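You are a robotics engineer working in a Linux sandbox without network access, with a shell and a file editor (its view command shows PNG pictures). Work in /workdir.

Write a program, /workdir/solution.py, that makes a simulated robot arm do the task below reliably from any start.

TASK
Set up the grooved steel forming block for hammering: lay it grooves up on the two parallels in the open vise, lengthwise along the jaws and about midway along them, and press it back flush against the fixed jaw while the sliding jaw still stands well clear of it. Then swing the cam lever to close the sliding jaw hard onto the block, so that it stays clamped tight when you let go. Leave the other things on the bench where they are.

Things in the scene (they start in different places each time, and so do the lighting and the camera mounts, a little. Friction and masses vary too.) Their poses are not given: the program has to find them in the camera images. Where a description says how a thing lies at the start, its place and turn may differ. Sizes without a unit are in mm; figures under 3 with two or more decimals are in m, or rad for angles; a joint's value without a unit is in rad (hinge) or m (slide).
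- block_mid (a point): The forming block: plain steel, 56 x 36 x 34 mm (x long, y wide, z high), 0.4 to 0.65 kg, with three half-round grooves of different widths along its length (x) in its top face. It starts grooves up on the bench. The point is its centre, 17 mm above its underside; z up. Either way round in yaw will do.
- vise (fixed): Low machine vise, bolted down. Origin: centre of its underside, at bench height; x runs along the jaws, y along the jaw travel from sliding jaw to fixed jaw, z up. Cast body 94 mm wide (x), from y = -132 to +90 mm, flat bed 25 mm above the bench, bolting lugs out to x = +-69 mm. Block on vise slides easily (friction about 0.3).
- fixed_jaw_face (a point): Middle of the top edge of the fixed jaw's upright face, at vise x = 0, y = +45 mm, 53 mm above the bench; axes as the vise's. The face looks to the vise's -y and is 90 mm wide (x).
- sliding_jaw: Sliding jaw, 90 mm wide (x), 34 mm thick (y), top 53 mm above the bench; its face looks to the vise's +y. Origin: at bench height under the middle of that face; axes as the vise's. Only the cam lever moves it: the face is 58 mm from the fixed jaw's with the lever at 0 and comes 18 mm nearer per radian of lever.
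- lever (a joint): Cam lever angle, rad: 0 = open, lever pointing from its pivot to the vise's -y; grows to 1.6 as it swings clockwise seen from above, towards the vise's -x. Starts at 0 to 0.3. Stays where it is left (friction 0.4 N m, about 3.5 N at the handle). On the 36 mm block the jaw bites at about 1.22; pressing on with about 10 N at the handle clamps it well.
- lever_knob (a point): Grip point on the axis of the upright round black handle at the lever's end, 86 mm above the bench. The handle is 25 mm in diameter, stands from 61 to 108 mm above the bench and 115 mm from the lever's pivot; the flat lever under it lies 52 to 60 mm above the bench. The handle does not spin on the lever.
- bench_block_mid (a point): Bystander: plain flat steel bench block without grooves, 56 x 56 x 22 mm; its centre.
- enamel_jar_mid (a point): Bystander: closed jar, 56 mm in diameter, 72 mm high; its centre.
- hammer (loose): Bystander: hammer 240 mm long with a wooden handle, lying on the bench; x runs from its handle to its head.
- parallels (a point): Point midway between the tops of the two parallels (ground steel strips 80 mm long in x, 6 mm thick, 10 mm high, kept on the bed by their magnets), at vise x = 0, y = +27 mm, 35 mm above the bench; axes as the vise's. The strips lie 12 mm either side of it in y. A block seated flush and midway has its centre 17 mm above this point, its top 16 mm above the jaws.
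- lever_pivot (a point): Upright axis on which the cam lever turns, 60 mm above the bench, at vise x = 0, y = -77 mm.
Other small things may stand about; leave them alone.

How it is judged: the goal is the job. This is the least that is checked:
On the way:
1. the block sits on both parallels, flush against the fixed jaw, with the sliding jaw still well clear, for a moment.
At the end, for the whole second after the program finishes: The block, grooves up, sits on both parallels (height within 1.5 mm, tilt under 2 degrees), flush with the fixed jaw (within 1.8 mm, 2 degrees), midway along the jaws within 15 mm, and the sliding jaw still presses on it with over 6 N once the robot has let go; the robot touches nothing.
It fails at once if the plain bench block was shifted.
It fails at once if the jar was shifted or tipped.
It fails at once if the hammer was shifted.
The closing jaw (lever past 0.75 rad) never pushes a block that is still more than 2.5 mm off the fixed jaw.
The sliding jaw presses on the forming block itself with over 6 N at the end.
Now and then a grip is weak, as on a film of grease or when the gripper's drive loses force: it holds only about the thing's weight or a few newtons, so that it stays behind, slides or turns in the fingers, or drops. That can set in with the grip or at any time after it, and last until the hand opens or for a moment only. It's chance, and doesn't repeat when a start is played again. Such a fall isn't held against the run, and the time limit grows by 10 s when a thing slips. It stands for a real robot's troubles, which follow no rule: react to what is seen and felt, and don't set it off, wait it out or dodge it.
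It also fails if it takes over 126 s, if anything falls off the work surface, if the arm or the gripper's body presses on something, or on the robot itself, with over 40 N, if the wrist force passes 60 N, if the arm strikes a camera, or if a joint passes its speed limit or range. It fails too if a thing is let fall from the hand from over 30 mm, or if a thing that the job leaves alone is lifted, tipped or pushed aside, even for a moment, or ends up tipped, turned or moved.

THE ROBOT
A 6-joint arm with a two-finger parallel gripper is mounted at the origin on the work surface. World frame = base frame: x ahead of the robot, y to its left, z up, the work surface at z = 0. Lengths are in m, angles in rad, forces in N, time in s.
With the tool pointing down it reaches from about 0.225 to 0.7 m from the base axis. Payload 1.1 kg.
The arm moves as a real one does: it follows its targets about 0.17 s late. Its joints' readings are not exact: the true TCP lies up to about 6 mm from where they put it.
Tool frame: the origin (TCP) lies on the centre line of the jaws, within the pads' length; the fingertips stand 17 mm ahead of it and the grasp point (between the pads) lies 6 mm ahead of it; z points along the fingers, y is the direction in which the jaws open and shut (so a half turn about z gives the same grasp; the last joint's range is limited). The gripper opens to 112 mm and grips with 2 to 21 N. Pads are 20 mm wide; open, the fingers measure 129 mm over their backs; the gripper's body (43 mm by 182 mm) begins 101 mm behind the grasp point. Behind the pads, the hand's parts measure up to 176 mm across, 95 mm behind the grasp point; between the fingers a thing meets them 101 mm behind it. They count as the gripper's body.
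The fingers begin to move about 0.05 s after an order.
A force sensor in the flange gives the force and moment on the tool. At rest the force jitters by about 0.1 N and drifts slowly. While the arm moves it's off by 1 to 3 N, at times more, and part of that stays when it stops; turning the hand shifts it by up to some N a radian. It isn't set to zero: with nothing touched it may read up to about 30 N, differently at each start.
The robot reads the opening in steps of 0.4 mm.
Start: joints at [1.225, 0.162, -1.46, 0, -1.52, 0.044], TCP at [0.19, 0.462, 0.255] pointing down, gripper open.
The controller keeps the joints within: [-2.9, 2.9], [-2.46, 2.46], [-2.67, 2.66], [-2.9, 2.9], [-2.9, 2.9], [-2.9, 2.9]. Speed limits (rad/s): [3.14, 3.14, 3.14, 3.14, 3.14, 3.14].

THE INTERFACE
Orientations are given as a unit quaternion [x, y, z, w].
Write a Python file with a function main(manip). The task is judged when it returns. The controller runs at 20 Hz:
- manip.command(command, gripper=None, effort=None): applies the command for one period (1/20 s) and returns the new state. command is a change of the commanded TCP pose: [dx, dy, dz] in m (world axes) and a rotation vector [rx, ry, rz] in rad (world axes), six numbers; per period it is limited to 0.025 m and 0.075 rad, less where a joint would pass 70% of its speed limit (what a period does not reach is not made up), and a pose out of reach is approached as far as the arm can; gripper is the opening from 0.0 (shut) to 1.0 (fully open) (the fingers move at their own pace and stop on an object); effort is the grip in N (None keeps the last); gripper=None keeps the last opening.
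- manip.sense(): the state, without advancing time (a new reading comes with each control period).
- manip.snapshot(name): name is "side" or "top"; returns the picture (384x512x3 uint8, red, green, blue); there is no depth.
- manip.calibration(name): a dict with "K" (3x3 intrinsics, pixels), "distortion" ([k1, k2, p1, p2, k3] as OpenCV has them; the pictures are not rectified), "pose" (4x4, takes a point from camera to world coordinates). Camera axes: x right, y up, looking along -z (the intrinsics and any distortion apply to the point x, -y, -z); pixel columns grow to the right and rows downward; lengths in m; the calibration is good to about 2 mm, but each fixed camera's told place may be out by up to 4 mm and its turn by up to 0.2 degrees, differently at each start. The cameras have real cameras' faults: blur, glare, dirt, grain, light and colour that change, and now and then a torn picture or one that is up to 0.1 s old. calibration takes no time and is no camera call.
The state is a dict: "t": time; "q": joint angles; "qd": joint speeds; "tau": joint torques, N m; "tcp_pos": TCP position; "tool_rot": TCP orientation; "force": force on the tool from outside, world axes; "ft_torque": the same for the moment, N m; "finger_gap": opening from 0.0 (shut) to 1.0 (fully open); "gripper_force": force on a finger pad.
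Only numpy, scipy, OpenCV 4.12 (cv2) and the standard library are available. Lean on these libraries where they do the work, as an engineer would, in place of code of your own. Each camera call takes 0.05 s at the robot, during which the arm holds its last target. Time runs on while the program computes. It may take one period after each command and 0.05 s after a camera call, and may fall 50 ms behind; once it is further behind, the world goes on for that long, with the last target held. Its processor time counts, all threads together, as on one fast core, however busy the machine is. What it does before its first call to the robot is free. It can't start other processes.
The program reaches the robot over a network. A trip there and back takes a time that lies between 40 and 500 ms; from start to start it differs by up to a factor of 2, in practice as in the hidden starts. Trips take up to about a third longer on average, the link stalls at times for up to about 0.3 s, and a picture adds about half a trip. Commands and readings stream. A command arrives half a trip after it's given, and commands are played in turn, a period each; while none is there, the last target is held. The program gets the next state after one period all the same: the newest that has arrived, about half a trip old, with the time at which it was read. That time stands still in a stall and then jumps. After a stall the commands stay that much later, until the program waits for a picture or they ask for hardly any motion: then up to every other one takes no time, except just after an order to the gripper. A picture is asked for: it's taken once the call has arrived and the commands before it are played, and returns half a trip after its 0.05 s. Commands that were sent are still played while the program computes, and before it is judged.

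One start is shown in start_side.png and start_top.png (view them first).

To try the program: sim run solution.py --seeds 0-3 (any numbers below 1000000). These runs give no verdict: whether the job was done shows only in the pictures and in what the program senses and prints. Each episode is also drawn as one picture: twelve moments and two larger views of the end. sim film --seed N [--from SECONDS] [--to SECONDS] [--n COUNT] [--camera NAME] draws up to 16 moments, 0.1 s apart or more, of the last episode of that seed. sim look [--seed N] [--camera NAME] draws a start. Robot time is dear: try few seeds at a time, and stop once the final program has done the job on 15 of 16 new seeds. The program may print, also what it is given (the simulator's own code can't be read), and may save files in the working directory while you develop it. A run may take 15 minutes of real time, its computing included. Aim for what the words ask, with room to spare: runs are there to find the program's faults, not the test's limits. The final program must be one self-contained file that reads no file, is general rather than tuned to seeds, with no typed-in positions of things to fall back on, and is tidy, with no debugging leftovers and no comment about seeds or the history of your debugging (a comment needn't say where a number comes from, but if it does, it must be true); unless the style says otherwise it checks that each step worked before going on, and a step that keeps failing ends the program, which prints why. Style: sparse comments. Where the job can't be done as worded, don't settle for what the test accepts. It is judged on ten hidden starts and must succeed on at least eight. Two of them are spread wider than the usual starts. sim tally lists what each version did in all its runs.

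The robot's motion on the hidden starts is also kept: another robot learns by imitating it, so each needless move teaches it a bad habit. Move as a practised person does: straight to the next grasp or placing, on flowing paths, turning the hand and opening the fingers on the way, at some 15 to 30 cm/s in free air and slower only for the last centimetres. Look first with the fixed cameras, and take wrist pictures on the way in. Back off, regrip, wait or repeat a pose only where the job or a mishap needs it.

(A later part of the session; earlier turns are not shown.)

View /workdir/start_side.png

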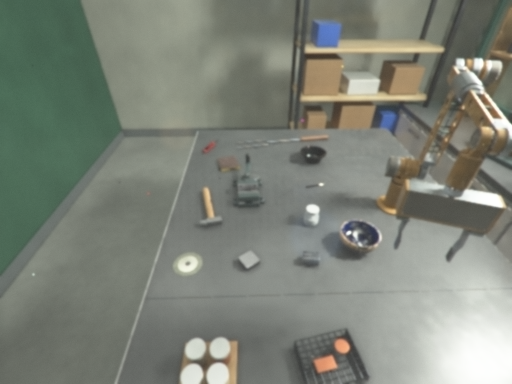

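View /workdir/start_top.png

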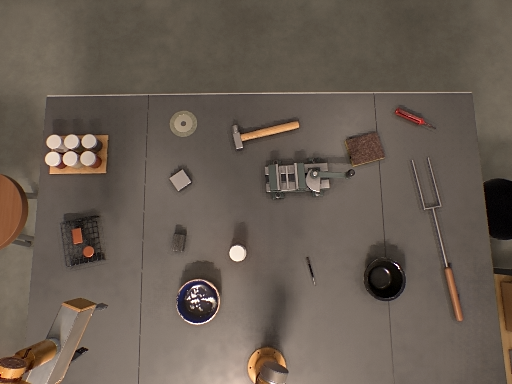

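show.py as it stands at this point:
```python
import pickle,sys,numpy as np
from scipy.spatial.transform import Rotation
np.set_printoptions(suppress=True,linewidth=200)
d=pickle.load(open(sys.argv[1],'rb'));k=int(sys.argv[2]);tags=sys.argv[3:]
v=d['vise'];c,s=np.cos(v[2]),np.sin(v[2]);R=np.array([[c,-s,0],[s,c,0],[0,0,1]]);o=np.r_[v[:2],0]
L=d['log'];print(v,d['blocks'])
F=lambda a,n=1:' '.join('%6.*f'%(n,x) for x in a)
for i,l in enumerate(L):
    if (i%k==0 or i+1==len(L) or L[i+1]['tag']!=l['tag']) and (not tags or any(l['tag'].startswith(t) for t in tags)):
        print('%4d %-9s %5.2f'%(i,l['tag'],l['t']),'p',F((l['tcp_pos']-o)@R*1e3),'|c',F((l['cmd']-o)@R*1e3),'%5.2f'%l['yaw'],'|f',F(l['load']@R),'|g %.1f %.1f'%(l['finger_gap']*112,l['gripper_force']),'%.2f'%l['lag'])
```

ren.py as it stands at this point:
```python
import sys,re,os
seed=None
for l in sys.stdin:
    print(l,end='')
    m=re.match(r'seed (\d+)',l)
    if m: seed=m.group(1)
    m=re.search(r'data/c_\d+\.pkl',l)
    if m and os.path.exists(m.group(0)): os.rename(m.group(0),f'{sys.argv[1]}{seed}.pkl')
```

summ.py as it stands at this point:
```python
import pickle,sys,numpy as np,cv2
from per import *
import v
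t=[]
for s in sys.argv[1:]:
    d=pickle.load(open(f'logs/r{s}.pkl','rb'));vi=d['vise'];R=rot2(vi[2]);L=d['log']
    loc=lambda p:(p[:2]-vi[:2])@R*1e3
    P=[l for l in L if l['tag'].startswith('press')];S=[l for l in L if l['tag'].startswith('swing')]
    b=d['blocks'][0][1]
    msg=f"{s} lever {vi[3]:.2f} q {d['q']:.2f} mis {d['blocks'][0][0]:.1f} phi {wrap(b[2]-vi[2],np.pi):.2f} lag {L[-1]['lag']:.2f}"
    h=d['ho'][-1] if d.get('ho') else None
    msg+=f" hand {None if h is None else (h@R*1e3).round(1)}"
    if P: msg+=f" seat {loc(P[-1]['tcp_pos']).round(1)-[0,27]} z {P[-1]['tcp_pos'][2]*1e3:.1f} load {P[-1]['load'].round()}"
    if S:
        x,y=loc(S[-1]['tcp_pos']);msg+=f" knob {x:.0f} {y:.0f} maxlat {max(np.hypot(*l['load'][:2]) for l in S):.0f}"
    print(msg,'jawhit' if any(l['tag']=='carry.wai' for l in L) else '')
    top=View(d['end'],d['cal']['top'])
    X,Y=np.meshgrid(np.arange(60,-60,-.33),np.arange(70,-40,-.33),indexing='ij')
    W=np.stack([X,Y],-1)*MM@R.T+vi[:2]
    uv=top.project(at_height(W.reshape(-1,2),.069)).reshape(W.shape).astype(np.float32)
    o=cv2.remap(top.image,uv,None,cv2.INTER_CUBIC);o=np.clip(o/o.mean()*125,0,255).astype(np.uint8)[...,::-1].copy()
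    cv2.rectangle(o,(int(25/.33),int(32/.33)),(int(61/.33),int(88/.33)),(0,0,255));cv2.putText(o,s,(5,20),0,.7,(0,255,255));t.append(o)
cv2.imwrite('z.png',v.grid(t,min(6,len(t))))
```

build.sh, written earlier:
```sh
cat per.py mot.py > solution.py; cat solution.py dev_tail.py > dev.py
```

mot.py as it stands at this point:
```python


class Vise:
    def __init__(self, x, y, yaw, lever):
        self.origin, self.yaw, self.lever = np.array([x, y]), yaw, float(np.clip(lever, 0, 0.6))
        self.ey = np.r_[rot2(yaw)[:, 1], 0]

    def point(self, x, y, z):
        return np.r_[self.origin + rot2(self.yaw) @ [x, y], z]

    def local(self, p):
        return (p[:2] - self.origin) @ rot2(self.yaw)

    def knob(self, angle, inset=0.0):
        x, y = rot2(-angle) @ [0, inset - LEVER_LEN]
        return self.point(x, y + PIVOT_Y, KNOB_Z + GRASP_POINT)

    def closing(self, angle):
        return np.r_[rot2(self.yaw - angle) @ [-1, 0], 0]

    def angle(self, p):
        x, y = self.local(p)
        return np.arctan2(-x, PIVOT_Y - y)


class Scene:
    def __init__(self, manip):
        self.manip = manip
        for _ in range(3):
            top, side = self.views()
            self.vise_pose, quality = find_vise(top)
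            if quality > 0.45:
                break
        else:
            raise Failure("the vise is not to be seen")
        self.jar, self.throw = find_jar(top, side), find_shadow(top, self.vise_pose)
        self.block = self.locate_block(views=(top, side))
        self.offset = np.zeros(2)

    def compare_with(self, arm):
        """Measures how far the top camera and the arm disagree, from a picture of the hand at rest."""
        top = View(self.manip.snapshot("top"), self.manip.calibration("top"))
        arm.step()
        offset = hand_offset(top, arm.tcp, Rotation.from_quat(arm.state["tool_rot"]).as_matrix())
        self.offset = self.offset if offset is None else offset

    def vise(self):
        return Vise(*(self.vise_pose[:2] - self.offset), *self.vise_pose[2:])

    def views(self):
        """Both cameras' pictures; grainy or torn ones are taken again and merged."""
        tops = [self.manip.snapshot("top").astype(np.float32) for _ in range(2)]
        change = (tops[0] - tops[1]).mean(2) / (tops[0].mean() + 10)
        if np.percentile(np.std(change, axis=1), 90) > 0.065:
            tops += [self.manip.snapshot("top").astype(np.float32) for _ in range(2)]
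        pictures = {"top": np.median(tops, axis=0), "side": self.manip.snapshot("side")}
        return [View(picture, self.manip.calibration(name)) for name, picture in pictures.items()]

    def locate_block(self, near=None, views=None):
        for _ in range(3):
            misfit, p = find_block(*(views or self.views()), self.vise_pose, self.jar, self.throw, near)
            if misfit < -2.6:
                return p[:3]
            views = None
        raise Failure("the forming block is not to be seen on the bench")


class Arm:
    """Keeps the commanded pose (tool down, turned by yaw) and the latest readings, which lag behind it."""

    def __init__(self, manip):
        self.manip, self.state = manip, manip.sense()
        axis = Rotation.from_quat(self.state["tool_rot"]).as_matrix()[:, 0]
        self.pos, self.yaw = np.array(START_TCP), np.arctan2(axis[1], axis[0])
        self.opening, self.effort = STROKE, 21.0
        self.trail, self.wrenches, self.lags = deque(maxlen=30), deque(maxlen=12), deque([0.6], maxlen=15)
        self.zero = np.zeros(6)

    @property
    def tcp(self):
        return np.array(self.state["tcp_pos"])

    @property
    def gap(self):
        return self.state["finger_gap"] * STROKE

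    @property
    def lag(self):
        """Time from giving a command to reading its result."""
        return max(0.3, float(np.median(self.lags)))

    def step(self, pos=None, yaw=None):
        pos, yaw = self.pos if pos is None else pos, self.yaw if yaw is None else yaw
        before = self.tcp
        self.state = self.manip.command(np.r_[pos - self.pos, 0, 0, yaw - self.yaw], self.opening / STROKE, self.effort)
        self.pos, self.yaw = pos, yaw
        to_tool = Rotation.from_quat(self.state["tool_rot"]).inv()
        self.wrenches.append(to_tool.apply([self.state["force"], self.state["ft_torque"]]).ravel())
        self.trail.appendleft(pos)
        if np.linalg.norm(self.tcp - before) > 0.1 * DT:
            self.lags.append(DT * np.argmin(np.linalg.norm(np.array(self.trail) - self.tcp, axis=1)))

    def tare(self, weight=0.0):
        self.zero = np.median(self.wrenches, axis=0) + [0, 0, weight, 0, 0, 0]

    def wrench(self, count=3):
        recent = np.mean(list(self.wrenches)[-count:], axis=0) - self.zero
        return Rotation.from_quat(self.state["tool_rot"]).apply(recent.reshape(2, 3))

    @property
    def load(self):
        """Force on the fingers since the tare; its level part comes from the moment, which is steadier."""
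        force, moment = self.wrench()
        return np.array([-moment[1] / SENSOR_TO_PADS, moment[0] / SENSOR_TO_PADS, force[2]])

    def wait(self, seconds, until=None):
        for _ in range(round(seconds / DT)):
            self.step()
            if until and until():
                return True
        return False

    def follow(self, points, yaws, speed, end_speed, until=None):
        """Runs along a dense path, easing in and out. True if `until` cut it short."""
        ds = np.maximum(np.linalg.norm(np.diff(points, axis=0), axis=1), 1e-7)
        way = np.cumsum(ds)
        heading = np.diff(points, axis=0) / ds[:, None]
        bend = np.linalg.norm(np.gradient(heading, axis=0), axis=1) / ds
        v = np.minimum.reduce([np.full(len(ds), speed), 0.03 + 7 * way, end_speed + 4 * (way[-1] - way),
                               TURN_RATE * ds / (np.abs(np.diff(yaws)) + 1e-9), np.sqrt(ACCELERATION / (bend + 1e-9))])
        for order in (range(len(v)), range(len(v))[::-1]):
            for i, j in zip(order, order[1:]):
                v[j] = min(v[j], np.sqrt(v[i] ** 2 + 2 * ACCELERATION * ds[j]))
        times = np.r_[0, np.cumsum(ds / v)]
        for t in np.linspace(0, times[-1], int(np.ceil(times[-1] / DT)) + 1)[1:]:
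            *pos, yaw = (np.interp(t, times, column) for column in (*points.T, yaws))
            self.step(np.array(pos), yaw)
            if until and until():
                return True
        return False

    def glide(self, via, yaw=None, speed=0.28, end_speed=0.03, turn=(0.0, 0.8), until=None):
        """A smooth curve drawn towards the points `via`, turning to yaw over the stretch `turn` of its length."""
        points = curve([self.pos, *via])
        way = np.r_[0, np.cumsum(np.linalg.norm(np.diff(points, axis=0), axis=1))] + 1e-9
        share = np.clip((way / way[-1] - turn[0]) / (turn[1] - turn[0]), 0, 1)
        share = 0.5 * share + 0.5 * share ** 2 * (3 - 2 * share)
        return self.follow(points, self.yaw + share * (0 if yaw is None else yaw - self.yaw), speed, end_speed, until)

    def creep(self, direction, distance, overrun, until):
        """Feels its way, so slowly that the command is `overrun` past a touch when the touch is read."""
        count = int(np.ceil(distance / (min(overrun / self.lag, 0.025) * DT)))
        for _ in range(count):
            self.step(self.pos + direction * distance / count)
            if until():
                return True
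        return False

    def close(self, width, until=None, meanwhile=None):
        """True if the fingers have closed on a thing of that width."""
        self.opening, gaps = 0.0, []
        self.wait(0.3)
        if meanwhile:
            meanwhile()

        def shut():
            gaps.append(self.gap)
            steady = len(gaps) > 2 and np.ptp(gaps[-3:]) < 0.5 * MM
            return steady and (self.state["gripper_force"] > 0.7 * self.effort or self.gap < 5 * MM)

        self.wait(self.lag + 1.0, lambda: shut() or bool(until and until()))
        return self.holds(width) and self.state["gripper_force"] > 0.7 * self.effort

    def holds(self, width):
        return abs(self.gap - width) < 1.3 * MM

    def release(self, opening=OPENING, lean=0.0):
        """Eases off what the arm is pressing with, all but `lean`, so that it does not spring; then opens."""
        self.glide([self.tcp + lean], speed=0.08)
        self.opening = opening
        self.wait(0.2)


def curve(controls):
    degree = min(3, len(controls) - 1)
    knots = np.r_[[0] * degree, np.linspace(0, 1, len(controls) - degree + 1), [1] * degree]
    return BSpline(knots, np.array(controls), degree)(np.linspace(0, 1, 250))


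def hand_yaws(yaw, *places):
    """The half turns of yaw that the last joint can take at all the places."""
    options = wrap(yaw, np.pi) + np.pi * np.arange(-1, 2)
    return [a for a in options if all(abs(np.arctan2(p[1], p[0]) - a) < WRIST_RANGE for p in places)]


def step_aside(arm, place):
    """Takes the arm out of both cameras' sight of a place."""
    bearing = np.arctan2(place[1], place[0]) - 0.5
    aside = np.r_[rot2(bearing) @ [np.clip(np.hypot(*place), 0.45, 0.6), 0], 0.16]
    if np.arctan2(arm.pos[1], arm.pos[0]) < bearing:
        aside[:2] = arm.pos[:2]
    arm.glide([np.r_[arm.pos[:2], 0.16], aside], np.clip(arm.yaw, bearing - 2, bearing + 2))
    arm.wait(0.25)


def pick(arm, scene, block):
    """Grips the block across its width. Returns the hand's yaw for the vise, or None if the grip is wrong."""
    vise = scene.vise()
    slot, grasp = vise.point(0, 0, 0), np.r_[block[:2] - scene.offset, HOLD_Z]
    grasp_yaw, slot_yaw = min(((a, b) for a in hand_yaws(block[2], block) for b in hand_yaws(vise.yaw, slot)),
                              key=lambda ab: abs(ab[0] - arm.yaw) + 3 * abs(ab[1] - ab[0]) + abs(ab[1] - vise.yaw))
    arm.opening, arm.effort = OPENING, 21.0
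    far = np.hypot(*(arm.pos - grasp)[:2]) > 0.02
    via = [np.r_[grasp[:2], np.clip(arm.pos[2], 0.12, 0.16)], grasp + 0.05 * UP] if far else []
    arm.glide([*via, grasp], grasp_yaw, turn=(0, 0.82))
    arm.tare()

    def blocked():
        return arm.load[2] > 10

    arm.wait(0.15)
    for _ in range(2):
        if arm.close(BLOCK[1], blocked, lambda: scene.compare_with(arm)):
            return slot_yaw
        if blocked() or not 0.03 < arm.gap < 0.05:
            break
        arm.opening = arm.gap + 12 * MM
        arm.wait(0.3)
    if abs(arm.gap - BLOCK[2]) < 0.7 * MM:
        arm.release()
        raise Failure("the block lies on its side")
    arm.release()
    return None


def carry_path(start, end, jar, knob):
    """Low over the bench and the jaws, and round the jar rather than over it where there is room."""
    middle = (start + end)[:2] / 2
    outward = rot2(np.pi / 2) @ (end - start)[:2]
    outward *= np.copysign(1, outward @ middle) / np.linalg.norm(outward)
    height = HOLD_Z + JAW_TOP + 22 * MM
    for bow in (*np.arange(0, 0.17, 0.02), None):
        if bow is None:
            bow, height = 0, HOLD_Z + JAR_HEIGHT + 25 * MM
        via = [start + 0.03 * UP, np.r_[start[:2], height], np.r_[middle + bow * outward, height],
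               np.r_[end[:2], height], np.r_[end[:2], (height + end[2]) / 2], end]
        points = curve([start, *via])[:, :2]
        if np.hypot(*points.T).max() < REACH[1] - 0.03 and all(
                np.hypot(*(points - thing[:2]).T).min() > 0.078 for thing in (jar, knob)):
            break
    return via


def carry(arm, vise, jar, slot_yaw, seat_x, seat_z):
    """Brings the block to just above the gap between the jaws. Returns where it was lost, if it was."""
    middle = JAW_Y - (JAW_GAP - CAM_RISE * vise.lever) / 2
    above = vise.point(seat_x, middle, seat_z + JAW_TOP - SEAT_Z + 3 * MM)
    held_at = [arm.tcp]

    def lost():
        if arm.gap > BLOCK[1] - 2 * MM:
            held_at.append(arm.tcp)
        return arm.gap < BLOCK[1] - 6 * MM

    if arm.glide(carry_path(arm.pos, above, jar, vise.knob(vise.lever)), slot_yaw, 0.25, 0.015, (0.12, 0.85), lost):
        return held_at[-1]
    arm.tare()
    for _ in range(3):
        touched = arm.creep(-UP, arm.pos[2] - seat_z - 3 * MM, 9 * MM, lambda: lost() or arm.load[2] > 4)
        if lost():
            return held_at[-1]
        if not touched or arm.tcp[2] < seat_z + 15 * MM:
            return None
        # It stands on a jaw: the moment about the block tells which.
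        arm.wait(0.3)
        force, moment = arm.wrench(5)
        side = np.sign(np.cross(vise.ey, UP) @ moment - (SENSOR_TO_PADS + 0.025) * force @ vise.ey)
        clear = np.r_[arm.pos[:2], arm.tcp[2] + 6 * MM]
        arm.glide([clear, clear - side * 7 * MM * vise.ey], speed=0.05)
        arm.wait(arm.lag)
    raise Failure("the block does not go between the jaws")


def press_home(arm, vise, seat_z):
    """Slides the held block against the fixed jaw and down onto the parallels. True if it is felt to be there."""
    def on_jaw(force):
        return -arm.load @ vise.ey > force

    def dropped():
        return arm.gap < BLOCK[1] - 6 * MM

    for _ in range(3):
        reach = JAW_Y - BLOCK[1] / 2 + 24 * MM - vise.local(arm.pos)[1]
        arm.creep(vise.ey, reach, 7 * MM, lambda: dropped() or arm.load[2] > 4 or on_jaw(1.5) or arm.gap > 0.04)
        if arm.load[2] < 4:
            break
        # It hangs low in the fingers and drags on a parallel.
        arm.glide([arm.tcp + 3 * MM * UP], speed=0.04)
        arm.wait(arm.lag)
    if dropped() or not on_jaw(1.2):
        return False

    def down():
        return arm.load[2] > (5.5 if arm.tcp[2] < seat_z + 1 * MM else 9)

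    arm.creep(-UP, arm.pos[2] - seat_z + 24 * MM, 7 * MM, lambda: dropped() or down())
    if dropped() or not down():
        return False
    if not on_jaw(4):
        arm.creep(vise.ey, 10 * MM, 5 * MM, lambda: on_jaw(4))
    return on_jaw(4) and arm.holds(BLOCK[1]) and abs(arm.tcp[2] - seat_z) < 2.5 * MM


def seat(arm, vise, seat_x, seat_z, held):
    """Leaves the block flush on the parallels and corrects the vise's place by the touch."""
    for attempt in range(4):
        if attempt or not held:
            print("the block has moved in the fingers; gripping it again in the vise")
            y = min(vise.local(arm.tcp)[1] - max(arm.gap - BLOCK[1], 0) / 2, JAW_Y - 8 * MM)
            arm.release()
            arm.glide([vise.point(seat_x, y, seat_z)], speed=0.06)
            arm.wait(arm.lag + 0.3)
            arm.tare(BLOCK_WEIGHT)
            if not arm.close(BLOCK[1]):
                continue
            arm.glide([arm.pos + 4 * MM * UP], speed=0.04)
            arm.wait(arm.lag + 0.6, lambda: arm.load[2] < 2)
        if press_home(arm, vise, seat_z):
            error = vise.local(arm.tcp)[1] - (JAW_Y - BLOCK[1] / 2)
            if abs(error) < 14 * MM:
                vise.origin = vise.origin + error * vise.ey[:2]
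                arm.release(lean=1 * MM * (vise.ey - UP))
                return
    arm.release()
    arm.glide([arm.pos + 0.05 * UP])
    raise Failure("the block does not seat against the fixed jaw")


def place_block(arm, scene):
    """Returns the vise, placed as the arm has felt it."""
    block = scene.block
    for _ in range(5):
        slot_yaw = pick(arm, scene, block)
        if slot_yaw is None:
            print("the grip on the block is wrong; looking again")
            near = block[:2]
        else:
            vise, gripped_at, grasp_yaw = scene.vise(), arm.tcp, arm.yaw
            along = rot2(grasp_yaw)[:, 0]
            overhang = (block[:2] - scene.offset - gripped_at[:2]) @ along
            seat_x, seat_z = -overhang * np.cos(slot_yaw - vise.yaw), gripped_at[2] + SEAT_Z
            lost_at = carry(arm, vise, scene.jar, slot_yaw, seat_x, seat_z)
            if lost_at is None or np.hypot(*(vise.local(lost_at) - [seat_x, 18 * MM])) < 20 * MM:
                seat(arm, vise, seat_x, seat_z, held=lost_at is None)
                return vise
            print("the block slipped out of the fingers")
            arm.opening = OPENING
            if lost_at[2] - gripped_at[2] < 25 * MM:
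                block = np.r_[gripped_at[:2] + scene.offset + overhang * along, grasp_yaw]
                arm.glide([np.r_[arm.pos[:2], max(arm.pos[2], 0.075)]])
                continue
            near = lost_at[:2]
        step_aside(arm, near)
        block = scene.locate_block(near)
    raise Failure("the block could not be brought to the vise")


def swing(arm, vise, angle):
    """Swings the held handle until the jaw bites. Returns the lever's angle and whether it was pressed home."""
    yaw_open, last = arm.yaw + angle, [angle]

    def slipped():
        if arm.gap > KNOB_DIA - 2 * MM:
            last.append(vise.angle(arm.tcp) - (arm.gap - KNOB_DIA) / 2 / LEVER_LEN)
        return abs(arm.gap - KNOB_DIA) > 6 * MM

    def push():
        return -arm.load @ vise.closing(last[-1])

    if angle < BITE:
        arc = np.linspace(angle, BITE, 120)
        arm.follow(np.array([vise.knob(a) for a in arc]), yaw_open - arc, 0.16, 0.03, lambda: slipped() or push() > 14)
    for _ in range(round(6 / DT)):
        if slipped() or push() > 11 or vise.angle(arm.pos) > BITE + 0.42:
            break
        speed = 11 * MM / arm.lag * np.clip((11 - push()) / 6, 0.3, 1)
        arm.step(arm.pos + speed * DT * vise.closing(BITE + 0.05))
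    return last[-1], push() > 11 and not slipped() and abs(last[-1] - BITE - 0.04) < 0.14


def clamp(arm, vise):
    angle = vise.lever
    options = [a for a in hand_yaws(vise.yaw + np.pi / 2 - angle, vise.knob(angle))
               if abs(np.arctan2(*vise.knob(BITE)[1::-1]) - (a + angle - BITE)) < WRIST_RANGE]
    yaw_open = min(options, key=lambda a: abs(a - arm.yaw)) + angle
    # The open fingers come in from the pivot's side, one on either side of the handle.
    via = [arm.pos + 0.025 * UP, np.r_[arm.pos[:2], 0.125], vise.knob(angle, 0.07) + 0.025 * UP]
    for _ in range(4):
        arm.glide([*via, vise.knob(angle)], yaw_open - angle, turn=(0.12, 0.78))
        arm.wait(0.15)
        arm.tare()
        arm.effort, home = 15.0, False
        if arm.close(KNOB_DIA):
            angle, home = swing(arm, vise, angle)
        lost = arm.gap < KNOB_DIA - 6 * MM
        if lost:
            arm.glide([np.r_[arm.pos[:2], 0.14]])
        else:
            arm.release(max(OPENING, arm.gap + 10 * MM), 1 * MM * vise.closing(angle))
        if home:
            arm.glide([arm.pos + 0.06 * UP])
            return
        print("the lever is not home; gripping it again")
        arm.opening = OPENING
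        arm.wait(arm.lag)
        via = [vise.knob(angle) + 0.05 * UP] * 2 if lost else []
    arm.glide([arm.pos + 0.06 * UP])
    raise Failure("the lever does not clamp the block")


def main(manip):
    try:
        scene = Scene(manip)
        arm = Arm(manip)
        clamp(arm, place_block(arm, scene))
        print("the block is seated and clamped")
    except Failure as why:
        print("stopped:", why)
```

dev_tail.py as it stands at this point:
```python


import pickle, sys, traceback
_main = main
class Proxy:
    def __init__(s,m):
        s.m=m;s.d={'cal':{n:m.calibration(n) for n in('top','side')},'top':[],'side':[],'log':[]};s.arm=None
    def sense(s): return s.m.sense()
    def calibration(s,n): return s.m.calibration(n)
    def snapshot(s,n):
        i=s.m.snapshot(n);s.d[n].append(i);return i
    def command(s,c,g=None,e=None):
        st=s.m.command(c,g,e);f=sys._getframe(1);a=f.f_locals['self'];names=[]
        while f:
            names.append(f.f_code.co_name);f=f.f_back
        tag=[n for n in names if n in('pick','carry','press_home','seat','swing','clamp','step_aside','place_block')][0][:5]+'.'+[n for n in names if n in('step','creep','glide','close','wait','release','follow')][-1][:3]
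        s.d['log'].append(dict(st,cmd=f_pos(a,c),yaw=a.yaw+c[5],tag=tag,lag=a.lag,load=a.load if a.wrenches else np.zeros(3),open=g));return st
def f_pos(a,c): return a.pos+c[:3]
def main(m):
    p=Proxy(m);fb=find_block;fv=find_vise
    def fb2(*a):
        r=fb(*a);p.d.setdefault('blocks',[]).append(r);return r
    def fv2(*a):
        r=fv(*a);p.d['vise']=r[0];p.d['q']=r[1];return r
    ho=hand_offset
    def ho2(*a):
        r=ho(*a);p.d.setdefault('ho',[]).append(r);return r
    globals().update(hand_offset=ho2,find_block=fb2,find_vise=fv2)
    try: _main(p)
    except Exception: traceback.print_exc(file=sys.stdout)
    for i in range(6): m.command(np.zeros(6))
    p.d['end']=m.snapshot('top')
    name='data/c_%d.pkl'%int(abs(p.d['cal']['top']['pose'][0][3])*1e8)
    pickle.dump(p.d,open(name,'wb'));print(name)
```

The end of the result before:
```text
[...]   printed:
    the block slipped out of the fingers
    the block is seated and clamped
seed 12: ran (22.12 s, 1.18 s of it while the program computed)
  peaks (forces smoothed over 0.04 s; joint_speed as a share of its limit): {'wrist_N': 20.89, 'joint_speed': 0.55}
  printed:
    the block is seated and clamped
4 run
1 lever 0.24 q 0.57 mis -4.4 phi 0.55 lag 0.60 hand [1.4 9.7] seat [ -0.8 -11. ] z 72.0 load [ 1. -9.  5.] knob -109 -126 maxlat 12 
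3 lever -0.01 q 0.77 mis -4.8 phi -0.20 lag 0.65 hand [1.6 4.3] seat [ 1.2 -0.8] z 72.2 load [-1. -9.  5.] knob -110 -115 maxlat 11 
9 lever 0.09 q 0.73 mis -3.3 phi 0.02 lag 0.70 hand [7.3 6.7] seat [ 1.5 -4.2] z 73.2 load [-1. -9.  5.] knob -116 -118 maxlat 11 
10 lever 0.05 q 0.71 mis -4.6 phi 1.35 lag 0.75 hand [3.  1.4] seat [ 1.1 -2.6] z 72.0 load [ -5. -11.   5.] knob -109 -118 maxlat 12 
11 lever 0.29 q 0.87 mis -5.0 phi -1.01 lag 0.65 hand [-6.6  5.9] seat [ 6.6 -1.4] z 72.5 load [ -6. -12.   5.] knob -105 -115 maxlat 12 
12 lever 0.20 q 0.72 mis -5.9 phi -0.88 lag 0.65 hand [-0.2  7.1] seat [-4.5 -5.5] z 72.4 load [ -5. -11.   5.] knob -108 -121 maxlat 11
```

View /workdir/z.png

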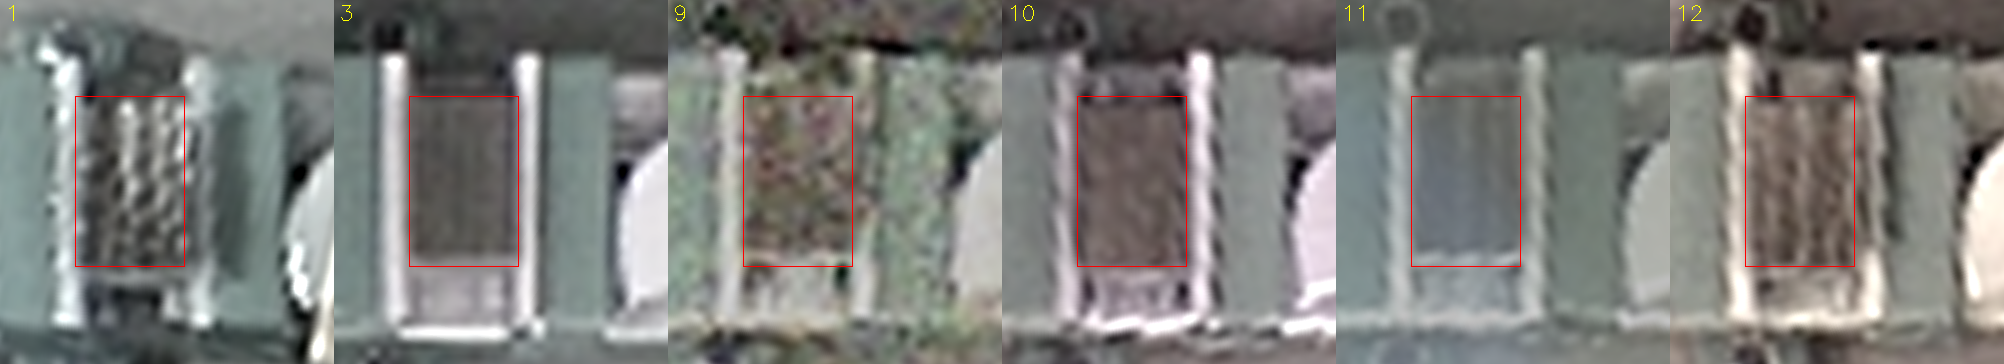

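```bash
cd /workdir; python3 show.py logs/r1.pkl 2 pick.clo carry.gli place | sed -n 3,26p;python3 show.py logs/r11.pkl 2 pick.clo carry.gli place | sed -n 3,30p; python3 show.py logs/r9.pkl 3 press seat swing clamp
```

```text
  48 pick.clo   5.01 p -116.1  147.2   51.9 |c -116.2  148.1   36.5  0.77 |f    0.0   -0.0   -1.1 |g 66.1 0.0 0.55
  50 pick.clo   5.12 p -116.4  147.1   44.3 |c -116.2  148.1   36.5  0.77 |f   -0.0    0.0   -0.8 |g 66.1 0.0 0.55
  52 pick.clo   5.83 p -115.1  148.8   37.5 |c -116.2  148.1   36.5  0.77 |f   -0.0    0.1   -0.3 |g 36.2 14.8 0.55
  54 pick.clo   5.92 p -115.2  148.8   37.5 |c -116.2  148.1   36.5  0.77 |f    0.9   -0.5    0.6 |g 36.2 14.8 0.55
  55 pick.clo   5.97 p -115.2  148.8   37.5 |c -116.2  148.1   36.5  0.77 |f    1.4   -0.7    1.0 |g 36.2 14.8 0.55
  56 carry.gli  6.03 p -115.4  148.8   37.4 |c -116.2  148.1   38.6  0.77 |f    1.5   -0.7    1.0 |g 36.2 14.8 0.55
  58 carry.gli  6.11 p -115.5  148.8   37.4 |c -116.2  148.1   45.5  0.77 |f    1.4   -0.6    0.9 |g 36.2 14.8 0.55
  60 carry.gli  6.22 p -115.6  148.8   37.3 |c -116.0  147.9   58.3  0.77 |f    1.3   -0.7    0.8 |g 36.2 14.8 0.55
  62 carry.gli  6.30 p -115.6  148.8   37.3 |c -114.7  146.4   77.4  0.75 |f    1.3   -0.7    0.9 |g 36.2 14.8 0.55
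  64 carry.gli  6.40 p -115.9  148.7   37.2 |c -110.6  141.7   93.0  0.71 |f    1.3   -0.7    0.7 |g 36.2 14.8 0.55
  66 carry.gli  6.50 p -117.8  148.7   37.2 |c -103.7  133.8  102.4  0.67 |f    1.4   -0.5    0.4 |g 36.2 14.8 0.55
  68 carry.gli  6.61 p -121.3  147.8   41.6 |c  -91.8  120.2  108.5  0.60 |f    1.1   -0.2   -1.4 |g 35.8 14.8 0.55
  69 carry.gli  6.67 p -120.8  148.0   49.8 |c  -84.0  111.3  110.1  0.56 |f    0.7   -0.4   -2.6 |g 29.9 0.0 0.55
  70 place.gli  6.72 p -119.7  148.4   58.4 |c  -84.0  111.3  110.1  0.56 |f    0.3   -0.2   -2.6 |g 16.1 0.0 0.55
  96 pick.clo   8.01 p -122.7  146.7   57.6 |c -122.3  144.5   36.5  0.77 |f   -0.1    0.1   -0.5 |g 66.1 0.0 0.55
  98 pick.clo   8.12 p -122.7  146.6   47.6 |c -122.3  144.5   36.5  0.77 |f    0.0    0.0   -0.2 |g 66.1 0.0 0.55
 100 pick.clo   8.22 p -122.6  146.5   42.2 |c -122.3  144.5   36.5  0.77 |f    0.0    0.0   -0.4 |g 66.1 0.0 0.55
 102 pick.clo   8.92 p -122.1  145.1   37.3 |c -122.3  144.5   36.5  0.77 |f   -0.2    0.2   -0.4 |g 35.8 21.0 0.55
 104 pick.clo   9.01 p -122.1  145.1   37.3 |c -122.3  144.5   36.5  0.77 |f   -0.6    0.6    1.2 |g 35.8 21.0 0.55
 106 carry.gli  9.11 p -122.1  145.1   37.3 |c -122.3  144.5   41.6  0.77 |f   -0.7    0.6    1.2 |g 35.8 21.0 0.55
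 108 carry.gli  9.22 p -122.1  145.1   37.3 |c -122.2  144.5   51.6  0.77 |f   -0.8    0.7    1.4 |g 35.8 21.0 0.55
 110 carry.gli  9.31 p -122.1  145.1   37.3 |c -121.6  143.8   68.4  0.76 |f   -0.9    0.7    1.8 |g 35.8 21.0 0.55
 112 carry.gli  9.44 p -122.1  145.1   37.2 |c -118.7  140.6   87.5  0.72 |f   -0.9    0.7    1.9 |g 35.8 21.0 0.55
 114 carry.gli  9.53 p -122.1  145.1   37.3 |c -113.0  134.1   99.3  0.68 |f   -1.0    0.7    2.0 |g 35.8 21.0 0.55
  56 pick.clo   5.71 p -203.3  391.6   65.5 |c -203.1  391.2   36.5 -1.26 |f    0.1    0.0   -0.7 |g 66.1 0.0 0.75
  58 pick.clo   5.81 p -202.7  391.3   54.3 |c -203.1  391.2   36.5 -1.26 |f    0.1    0.0   -1.1 |g 66.1 0.0 0.75
  60 pick.clo   6.61 p -202.1  392.5   37.4 |c -203.1  391.2   36.5 -1.26 |f    0.4   -0.1   -0.3 |g 35.8 21.0 0.75
  62 pick.clo   6.70 p -202.2  392.5   37.4 |c -203.1  391.2   36.5 -1.26 |f    1.2   -0.0    0.7 |g 35.8 21.0 0.75
  64 carry.gli  6.80 p -202.5  392.4   37.4 |c -203.1  391.2   41.5 -1.26 |f    1.4    0.4    0.5 |g 35.8 21.0 0.75
  66 carry.gli  6.93 p -202.7  392.3   37.4 |c -203.0  391.1   51.3 -1.26 |f    1.4    0.6    0.2 |g 35.8 21.0 0.75
  68 carry.gli  7.03 p -202.8  392.2   37.4 |c -202.0  389.5   67.7 -1.26 |f    1.3    0.7    0.2 |g 35.8 21.0 0.75
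  70 carry.gli  7.12 p -202.9  392.2   37.4 |c -198.3  384.0   83.0 -1.26 |f    1.4    0.7    0.4 |g 35.8 21.0 0.75
  72 carry.gli  7.22 p -203.1  392.1   37.4 |c -191.4  373.7   93.9 -1.25 |f    1.4    0.7    0.4 |g 35.8 21.0 0.75
  74 carry.gli  7.32 p -204.5  390.4   37.4 |c -180.0  356.5  101.9 -1.21 |f    1.4    1.0    0.2 |g 35.8 21.0 0.75
  76 carry.gli  7.42 p -206.5  386.9   41.8 |c -166.6  336.3  106.4 -1.15 |f    0.8    0.9   -1.8 |g 35.8 21.0 0.75
  78 carry.gli  7.51 p -205.5  387.8   53.9 |c -153.3  315.7  108.8 -1.09 |f    0.8    0.4   -3.0 |g 23.6 0.0 0.75
  79 place.gli  7.56 p -204.7  388.4   63.1 |c -153.3  315.7  108.8 -1.09 |f    0.8    0.4   -2.0 |g 10.6 0.0 0.75
 106 pick.clo   8.82 p -195.0  382.2   87.0 |c -197.7  385.3   36.5 -1.26 |f   -0.1    0.1    0.1 |g 66.1 0.0 0.60
 108 pick.clo   9.03 p -197.8  387.0   59.9 |c -197.7  385.3   36.5 -1.26 |f   -0.0    0.1    0.4 |g 66.1 0.0 0.60
 110 pick.clo   9.13 p -198.2  386.3   49.4 |c -197.7  385.3   36.5 -1.26 |f    0.0    0.0    0.2 |g 66.1 0.0 0.65
 112 pick.clo   9.88 p -198.4  385.6   36.9 |c -197.7  385.3   36.5 -1.26 |f    0.1   -0.0    0.3 |g 35.8 21.0 0.65
 114 pick.clo   9.98 p -198.4  385.6   36.9 |c -197.7  385.3   36.5 -1.26 |f   -0.8   -0.5    1.3 |g 35.8 21.0 0.65
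 115 pick.clo  10.01 p -198.4  385.6   36.9 |c -197.7  385.3   36.5 -1.26 |f   -1.3   -0.7    1.8 |g 35.8 21.0 0.65
 116 carry.gli 10.06 p -198.4  385.6   36.9 |c -197.7  385.3   38.6 -1.26 |f   -1.4   -0.7    1.9 |g 35.8 21.0 0.65
 118 carry.gli 10.19 p -198.3  385.6   36.9 |c -197.6  385.3   45.8 -1.26 |f   -1.6   -0.9    1.9 |g 35.8 21.0 0.65
 120 carry.gli 10.29 p -198.3  385.6   36.9 |c -197.3  384.7   59.3 -1.26 |f   -1.7   -1.0    2.2 |g 35.8 21.0 0.65
 122 carry.gli 10.38 p -198.2  385.6   36.9 |c -194.8  381.1   76.9 -1.26 |f   -1.9   -1.0    2.5 |g 35.8 21.0 0.65
 124 carry.gli 10.49 p -198.2  385.6   36.9 |c -189.4  373.1   89.6 -1.26 |f   -2.0   -1.0    2.3 |g 35.8 21.0 0.65
 126 carry.gli 10.57 p -198.2  385.6   36.9 |c -179.8  358.8   99.0 -1.23 |f   -2.1   -1.0    2.4 |g 35.8 21.0 0.65
 128 carry.gli 10.67 p -197.9  385.2   37.1 |c -166.4  338.9  105.0 -1.18 |f   -1.7   -0.4    1.4 |g 35.8 21.0 0.65
 130 carry.gli 10.79 p -199.3  379.4   46.1 |c -152.7  318.3  108.1 -1.11 |f   -0.1    0.5   -3.9 |g 35.8 21.0 0.65
 132 carry.gli 10.87 p -197.4  380.7   57.8 |c -139.2  297.3  109.8 -1.04 |f   -0.1   -0.3   -6.3 |g 35.8 21.0 0.65
[ 0.50439214 -0.0915992   0.13352694  0.09036401] [(np.float64(-3.273444604860312), array([ 0.55384412,  0.32809334,  0.14859653,  0.02924705, -0.0104555 , -0.00138346,  0.00512428]))]
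 141 press.cre 13.91 p    0.7   10.6   84.1 |c    0.5   11.1   75.4  0.13 |f    0.0    0.0    0.2 |g 35.8 21.0 0.70
 144 press.cre 14.12 p    0.6   10.6   81.4 |c    0.5   12.6   75.4  0.13 |f    0.1    0.0   -0.0 |g 35.8 21.0 0.70
 147 press.cre 14.28 p    0.6   10.6   79.6 |c    0.5   14.1   75.4  0.13 |f    0.1    0.0   -0.0 |g 35.8 21.0 0.70
 150 press.cre 14.43 p    0.6   10.6   77.6 |c    0.5   15.6   75.4  0.13 |f    0.1    0.0   -0.4 |g 35.8 21.0 0.70
 153 press.cre 14.58 p    0.4   10.7   76.2 |c    0.5   17.1   75.4  0.13 |f    0.0    0.0    0.4 |g 35.8 21.0 0.70
 156 press.cre 14.71 p    0.3   11.2   75.8 |c    0.5   18.5   75.4  0.13 |f    0.1   -0.0    0.5 |g 35.8 21.0 0.70
 159 press.cre 14.87 p    0.2   13.0   75.3 |c    0.5   20.0   75.4  0.13 |f    0.0    0.0    0.6 |g 35.8 21.0 0.70
 162 press.cre 15.02 p    0.2   14.8   74.7 |c    0.5   21.5   75.4  0.13 |f    0.0    0.0    0.4 |g 35.8 21.0 0.70
 165 press.cre 15.16 p    0.1   16.4   74.4 |c    0.5   23.0   75.4  0.13 |f    0.1    0.0    0.4 |g 35.8 21.0 0.70
 168 press.cre 15.30 p    0.4   17.9   75.0 |c    0.5   24.5   75.4  0.13 |f    0.0    0.1    0.3 |g 35.8 21.0 0.70
 171 press.cre 15.46 p    0.5   19.4   75.6 |c    0.5   26.0   75.4  0.13 |f    0.1   -0.0   -0.2 |g 35.8 21.0 0.70
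 174 press.cre 15.63 p    0.5   21.1   75.9 |c    0.5   27.5   75.4  0.13 |f    0.0    0.0   -0.1 |g 35.8 21.0 0.70
 177 press.cre 15.78 p    0.5   22.2   75.9 |c    0.5   28.9   75.4  0.13 |f    0.0    0.1    0.1 |g 35.8 21.0 0.70
 180 press.cre 15.88 p    0.5   22.3   76.0 |c    0.5   29.9   75.0  0.13 |f    0.0   -1.5    0.1 |g 35.8 21.0 0.70
 183 press.cre 16.08 p    0.4   22.4   76.2 |c    0.5   29.9   73.5  0.13 |f    0.4   -2.3   -0.3 |g 35.8 21.0 0.70
 186 press.cre 16.18 p    0.4   22.6   76.2 |c    0.5   29.9   72.0  0.13 |f    0.5   -5.6   -1.1 |g 35.8 21.0 0.70
 189 press.cre 16.32 p    0.3   22.7   76.3 |c    0.5   29.9   70.5  0.13 |f    0.5   -7.2   -1.1 |g 35.8 21.0 0.70
 192 press.cre 16.51 p    0.2   22.8   76.3 |c    0.5   29.9   69.1  0.13 |f    0.5   -9.2   -1.2 |g 35.8 21.0 0.70
 195 press.cre 16.65 p    0.1   22.8   76.3 |c    0.5   29.9   67.6  0.13 |f    0.2  -10.0   -0.7 |g 35.8 21.0 0.70
 198 press.cre 16.77 p    0.2   22.8   76.1 |c    0.5   29.9   66.1  0.13 |f   -0.8   -9.6    1.1 |g 35.8 21.0 0.70
 201 press.cre 16.98 p    0.5   22.8   75.3 |c    0.5   29.9   64.6  0.13 |f   -1.4   -9.1    2.5 |g 35.8 21.0 0.70
 204 press.cre 17.09 p    0.7   22.8   74.9 |c    0.5   29.9   63.2  0.13 |f   -1.3   -9.0    2.3 |g 35.8 21.0 0.70
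 207 press.cre 17.27 p    1.0   22.8   74.2 |c    0.5   29.9   61.7  0.13 |f   -1.3   -9.0    2.2 |g 35.8 21.0 0.70
 210 press.cre 17.41 p    1.3   22.8   73.4 |c    0.5   29.9   60.2  0.13 |f   -1.1   -8.9    2.0 |g 35.8 21.0 0.70
 213 press.cre 17.57 p    1.5   22.8   73.2 |c    0.5   29.9   58.8  0.13 |f   -1.9   -8.4    5.3 |g 35.8 21.0 0.70
 216 seat.rel  17.70 p    1.5   22.8   73.0 |c    0.9   27.1   64.9  0.13 |f   -2.1   -8.3    7.5 |g 35.8 21.0 0.70
 219 seat.rel  17.86 p    1.7   22.8   72.8 |c    1.4   24.5   70.8  0.13 |f   -2.3   -8.2    9.2 |g 35.8 21.0 0.70
 222 seat.rel  18.03 p    1.8   22.8   72.8 |c    1.5   23.8   72.2  0.13 |f   -4.0   -7.7   12.7 |g 35.8 21.0 0.70
 224 seat.rel  18.13 p    1.8   22.8   72.8 |c    1.5   23.8   72.2  0.13 |f   -5.2   -7.2   15.3 |g 35.8 21.0 0.70
 225 clamp.gli 18.18 p    1.8   22.8   72.8 |c    1.5   23.8   74.1  0.13 |f   -5.8   -6.9   16.6 |g 35.8 21.0 0.70
 228 clamp.gli 18.32 p    1.8   22.8   72.8 |c    1.4   23.5   85.9  0.13 |f   -6.6   -6.5   18.2 |g 35.8 21.0 0.70
 231 clamp.gli 18.46 p    1.8   22.7   72.9 |c    0.9   17.0  104.4  0.15 |f   -3.5   -6.9   12.4 |g 35.8 21.0 0.70
 234 clamp.gli 18.63 p    1.8   26.5   74.4 |c   -0.9   -3.5  114.3  0.30 |f   -0.6   -3.6    5.2 |g 46.4 0.0 0.70
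 237 clamp.gli 18.78 p    1.9   29.2   75.3 |c   -2.8  -25.5  117.2  0.50 |f   -0.1    0.0    5.5 |g 63.7 0.0 0.70
 240 clamp.gli 18.91 p    1.3   27.3   77.6 |c   -4.4  -44.6  117.9  0.70 |f   -0.1    0.2    6.1 |g 65.7 0.0 0.70
 243 clamp.gli 19.07 p    1.5   24.4   92.5 |c   -6.0  -62.8  117.5  0.90 |f   -0.1    0.0    5.7 |g 66.1 0.0 0.70
 246 clamp.gli 19.16 p    1.5   18.8  101.5 |c   -7.6  -81.1  116.4  1.11 |f   -0.0    0.2    5.7 |g 66.1 0.0 0.70
 249 clamp.gli 19.31 p    0.3    0.8  112.6 |c   -9.3 -100.7  114.3  1.31 |f   -0.1    0.2    6.0 |g 66.1 0.0 0.70
 252 clamp.gli 19.48 p   -1.7  -24.1  119.3 |c  -11.3 -124.4  110.7  1.51 |f   -0.1    0.0    6.7 |g 66.1 0.0 0.75
 255 clamp.gli 19.63 p   -3.9  -44.3  120.4 |c  -14.1 -156.0  104.0  1.61 |f   -0.2    0.0    6.0 |g 66.1 0.0 0.75
 258 clamp.gli 19.81 p   -6.4  -67.0  120.0 |c  -16.0 -176.8   98.2  1.61 |f   -0.1   -0.1    6.4 |g 66.1 0.0 0.75
 261 clamp.gli 19.94 p   -7.7  -83.3  118.9 |c  -17.0 -188.1   94.6  1.61 |f   -0.1   -0.2    6.2 |g 66.1 0.0 0.75
 264 clamp.gli 20.12 p   -8.7 -105.3  116.2 |c  -17.6 -194.3   92.5  1.61 |f    0.0   -0.1    5.6 |g 66.1 0.0 0.75
 265 clamp.gli 20.18 p   -9.2 -114.5  114.8 |c  -17.7 -195.7   92.0  1.61 |f    0.0   -0.2    5.4 |g 66.1 0.0 0.75
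 267 clamp.wai 20.27 p  -10.8 -133.3  111.4 |c  -17.7 -195.7   92.0  1.61 |f    0.1   -0.2    5.9 |g 66.1 0.0 0.75
 268 clamp.wai 20.32 p  -11.7 -141.4  109.6 |c  -17.7 -195.7   92.0  1.61 |f    0.1   -0.2    6.1 |g 66.1 0.0 0.70
 270 clamp.clo 20.42 p  -14.0 -160.5  105.4 |c  -17.7 -195.7   92.0  1.61 |f    0.0   -0.1    0.0 |g 66.1 0.0 0.70
 273 clamp.clo 20.52 p  -15.0 -175.3  101.8 |c  -17.7 -195.7   92.0  1.61 |f   -0.2   -0.5    0.8 |g 66.1 0.0 0.70
 276 clamp.clo 20.72 p  -17.0 -189.6   95.8 |c  -17.7 -195.7   92.0  1.61 |f    0.0   -0.1   -0.2 |g 66.1 0.0 0.70
 279 clamp.clo 20.86 p  -17.4 -193.9   93.4 |c  -17.7 -195.7   92.0  1.61 |f   -0.1   -0.1    0.1 |g 63.7 0.0 0.70
 282 clamp.clo 21.02 p  -17.3 -194.9   92.7 |c  -17.7 -195.7   92.0  1.61 |f   -0.1   -0.1    0.8 |g 43.7 0.0 0.70
 285 clamp.clo 21.17 p  -17.8 -195.0   92.6 |c  -17.7 -195.7   92.0  1.61 |f    0.0   -0.0   -0.2 |g 24.8 5.7 0.70
 287 clamp.clo 21.27 p  -17.8 -195.0   92.6 |c  -17.7 -195.7   92.0  1.61 |f    0.2   -0.7   -0.3 |g 24.8 15.0 0.70
 288 swing.fol 21.30 p  -17.8 -195.0   92.6 |c  -19.7 -195.5   92.0  1.60 |f    0.2   -0.6   -0.5 |g 24.8 15.0 0.70
 291 swing.fol 21.45 p  -17.8 -195.0   92.6 |c  -31.6 -193.6   92.0  1.49 |f   -0.1   -0.2   -0.1 |g 24.8 15.0 0.70
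 294 swing.fol 21.62 p  -17.8 -195.0   92.6 |c  -52.6 -186.8   92.0  1.30 |f    0.0   -0.1   -0.2 |g 24.8 15.0 0.70
 297 swing.fol 21.66 p  -17.8 -195.0   92.6 |c  -72.5 -175.9   92.0  1.10 |f   -0.1   -0.1   -0.1 |g 24.8 15.0 0.70
 300 swing.fol 21.86 p  -17.8 -195.0   92.6 |c  -89.8 -161.3   92.0  0.90 |f    0.0   -0.0   -0.1 |g 24.8 15.0 0.70
 303 swing.fol 22.01 p  -19.2 -194.6   92.6 |c -103.6 -144.0   92.0  0.71 |f   -0.3   -0.4    0.6 |g 24.8 15.0 0.70
 306 swing.fol 22.18 p  -38.3 -190.9   92.6 |c -110.8 -131.3   92.0  0.58 |f    0.5   -1.6    0.6 |g 24.8 15.0 0.70
 309 swing.fol 22.33 p  -58.9 -183.0   92.7 |c -114.1 -123.8   92.0  0.51 |f    0.4   -1.5   -0.3 |g 24.8 15.0 0.70
 311 swing.fol 22.43 p  -71.7 -175.5   92.7 |c -115.3 -120.7   92.0  0.48 |f    0.6   -0.9   -0.6 |g 24.8 15.0 0.70
 312 swing.ste 22.45 p  -73.8 -174.0   92.7 |c -115.5 -119.9   92.0  0.48 |f    0.6   -0.9   -0.1 |g 24.8 15.0 0.70
 315 swing.ste 22.56 p  -86.4 -163.7   92.8 |c -116.2 -117.7   92.0  0.48 |f    0.2   -1.2    0.1 |g 24.8 15.0 0.70
 318 swing.ste 22.83 p -107.1 -137.4   92.9 |c -116.9 -115.4   92.0  0.48 |f    0.0   -1.1   -0.1 |g 24.8 15.0 0.70
 321 swing.ste 22.96 p -110.9 -130.1   92.9 |c -117.6 -113.2   92.0  0.48 |f    0.1   -1.1   -0.7 |g 24.8 15.0 0.70
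 324 swing.ste 23.11 p -113.2 -124.9   92.9 |c -118.3 -110.9   92.0  0.48 |f    0.1   -1.1   -0.6 |g 24.8 15.0 0.70
 327 swing.ste 23.23 p -114.3 -122.3   92.9 |c -119.0 -108.7   92.0  0.48 |f    0.8   -1.7   -0.8 |g 24.8 15.0 0.70
 330 swing.ste 23.43 p -115.4 -119.4   92.9 |c -119.7 -106.4   92.0  0.48 |f    2.3   -3.9   -2.8 |g 24.8 15.0 0.70
 333 swing.ste 23.57 p -115.6 -118.9   93.0 |c -120.3 -104.6   92.0  0.48 |f    3.3   -5.8   -4.0 |g 24.8 15.0 0.70
 336 swing.ste 23.73 p -115.8 -118.5   93.0 |c -120.6 -103.5   92.0  0.48 |f    4.2   -8.3   -5.8 |g 24.8 15.0 0.70
 338 swing.ste 23.82 p -115.9 -118.3   93.0 |c -120.8 -103.1   92.0  0.48 |f    5.0   -9.9   -7.2 |g 24.8 15.0 0.70
 339 clamp.rel 23.88 p -116.0 -118.2   93.0 |c -120.3 -104.6   92.1  0.48 |f    5.3  -10.7   -8.0 |g 24.8 15.0 0.70
 342 clamp.rel 24.00 p -116.1 -117.9   93.0 |c -117.9 -112.1   92.6  0.48 |f    6.4  -12.8   -9.3 |g 24.8 15.0 0.70
 345 clamp.rel 24.17 p -116.3 -117.5   93.0 |c -116.2 -117.3   93.0  0.48 |f    7.5  -15.1  -11.5 |g 24.8 15.0 0.70
 348 clamp.rel 24.28 p -116.4 -117.3   93.0 |c -116.2 -117.3   93.0  0.48 |f    8.7  -17.6  -13.6 |g 24.8 15.0 0.70
 349 clamp.rel 24.33 p -116.4 -117.2   93.0 |c -116.2 -117.3   93.0  0.48 |f    8.9  -18.1  -14.0 |g 24.8 15.0 0.70
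 351 clamp.gli 24.46 p -116.4 -117.1   93.0 |c -116.2 -117.3   97.2  0.48 |f    9.4  -18.8  -14.5 |g 24.8 15.0 0.70
 354 clamp.gli 24.59 p -116.4 -117.2   93.0 |c -116.2 -117.3  111.6  0.48 |f    9.6  -19.3  -15.4 |g 24.8 15.0 0.70
 357 clamp.gli 24.74 p -116.2 -117.8   93.0 |c -116.2 -117.3  132.4  0.48 |f    7.8  -14.2  -12.0 |g 24.8 15.0 0.70
 360 clamp.gli 24.93 p -118.2 -113.5   93.0 |c -116.2 -117.3  144.6  0.48 |f    3.8   -5.9   -5.5 |g 38.2 0.0 0.70
 363 clamp.gli 25.06 p -117.8 -112.0   93.4 |c -116.2 -117.3  151.5  0.48 |f    0.0    0.1   -0.3 |g 55.9 0.0 0.70
 364 clamp.gli 25.12 p -116.5 -112.5   94.7 |c -116.2 -117.3  153.0  0.48 |f    0.0    0.1   -0.3 |g 62.6 0.0 0.70
```

```bash
cd /workdir; python3 - <<'E'
s=open('mot.py').read()
s=s.replace('''self.state["gripper_force"] > 0.7 * self.effort or''','''self.gripping() or''').replace('''and self.state["gripper_force"] > 0.7 * self.effort''','''and self.gripping()''')
s=s.replace('''    def holds(self''','''    def gripping(self):
        return self.state["gripper_force"] > 0.9 * self.effort

    def holds(self''')
s=s.replace("self.wait(self.lag + 1.0, lambda","self.wait(self.lag + 0.5, lambda")
s=s.replace("push() > 11 or","push() > 10 or").replace("(11 - push()) / 6, 0.3","(10 - push()) / 7, 0.25").replace("push() > 11 and","push() > 10 and").replace("11 * MM / arm.lag","10 * MM / arm.lag")
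open('mot.py','w').write(s)
s=open('dev_tail.py').read()
s=s.replace("        st=s.m.command(c,g,e);f=","        f=").replace("        s.d['log'].append","""        if INJ and tag==INJ[0] and getattr(s,'ph',0)==0:
            s.n=getattr(s,'n',0)+1
            if s.n>=INJ[1]: s.ph=1
        if getattr(s,'ph',0)==1:
            if g>0: s.ph=2
            else: e=2.0
        st=s.m.command(c,g,e)
        s.d['log'].append""")
s=s.replace("_main = main","_main = main\nINJ = None")
open('dev_tail.py','w').write(s)
E
cat > inj.sh <<'E'
sed "s/^INJ = None/INJ = ('$2',$3)/" dev.py > devi.py; sim run devi.py --seeds $1 | python3 ren.py logs/r | grep -v -e data/ -e '^1 run'
E
sh build.sh; sh inj.sh 13 carry.gli 24; sh inj.sh 14 carry.cre 12; sh inj.sh 15 press.cre 12; sh inj.sh 16 swing.fol 8; python3 summ.py 13 14 15 16
```

View /workdir/z.png

```text
seed 13: ran (37.18 s, 3.08 s of it while the program computed)
  peaks (forces smoothed over 0.04 s; joint_speed as a share of its limit): {'wrist_N': 21.1, 'joint_speed': 0.55}
  printed:
    the block slipped out of the fingers
    the block is seated and clamped
seed 13 drawn, picture: /workdir/pics/film_40_13.png
seed 14: ran (29.48 s, 1.13 s of it while the program computed)
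  peaks (forces smoothed over 0.04 s; joint_speed as a share of its limit): {'wrist_N': 17.45, 'joint_speed': 0.37}
  printed:
    the block slipped out of the fingers
    the block has moved in the fingers; gripping it again in the vise
    the block has moved in the fingers; gripping it again in the vise
    the block has moved in the fingers; gripping it again in the vise
    the block has moved in the fingers; gripping it again in the vise
    stopped: the block does not seat against the fixed jaw
seed 14 drawn, picture: /workdir/pics/film_41_14.png
seed 15: ran (31.37 s, 1.05 s of it while the program computed)
  peaks (forces smoothed over 0.04 s; joint_speed as a share of its limit): {'wrist_N': 15.81, 'joint_speed': 0.52}
  printed:
    the block has moved in the fingers; gripping it again in the vise
    the block is seated and clamped
seed 15 drawn, picture: /workdir/pics/film_42_15.png
seed 16: ran (32.71 s, 1.1 s of it while the program computed)
  peaks (forces smoothed over 0.04 s; joint_speed as a share of its limit): {'wrist_N': 15.87, 'joint_speed': 0.58}
  printed:
    the lever is not home; gripping it again
    the block is seated and clamped
seed 16 drawn, picture: /workdir/pics/film_43_16.png
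13 lever 0.07 q 0.77 mis -3.7 phi -0.62 lag 0.70 hand [0.8 7.1] seat [ 3.1 -4.7] z 71.9 load [ -4. -10.   5.] knob -112 -120 maxlat 12 
14 lever 0.13 q 0.70 mis -5.0 phi -0.66 lag 0.75 hand [-1.6  8. ] 
15 lever 0.10 q 0.73 mis -5.5 phi 0.44 lag 0.70 hand [-1.5  5.7] seat [ 5.9 -6.1] z 73.0 load [-6. -9.  5.] knob -107 -121 maxlat 11 
16 lever 0.29 q 0.69 mis -4.5 phi 0.22 lag 0.90 hand [-2.7  2.5] seat [ 3.4 -0.1] z 72.1 load [-5. -9.  5.] knob -107 -115 maxlat 10
```

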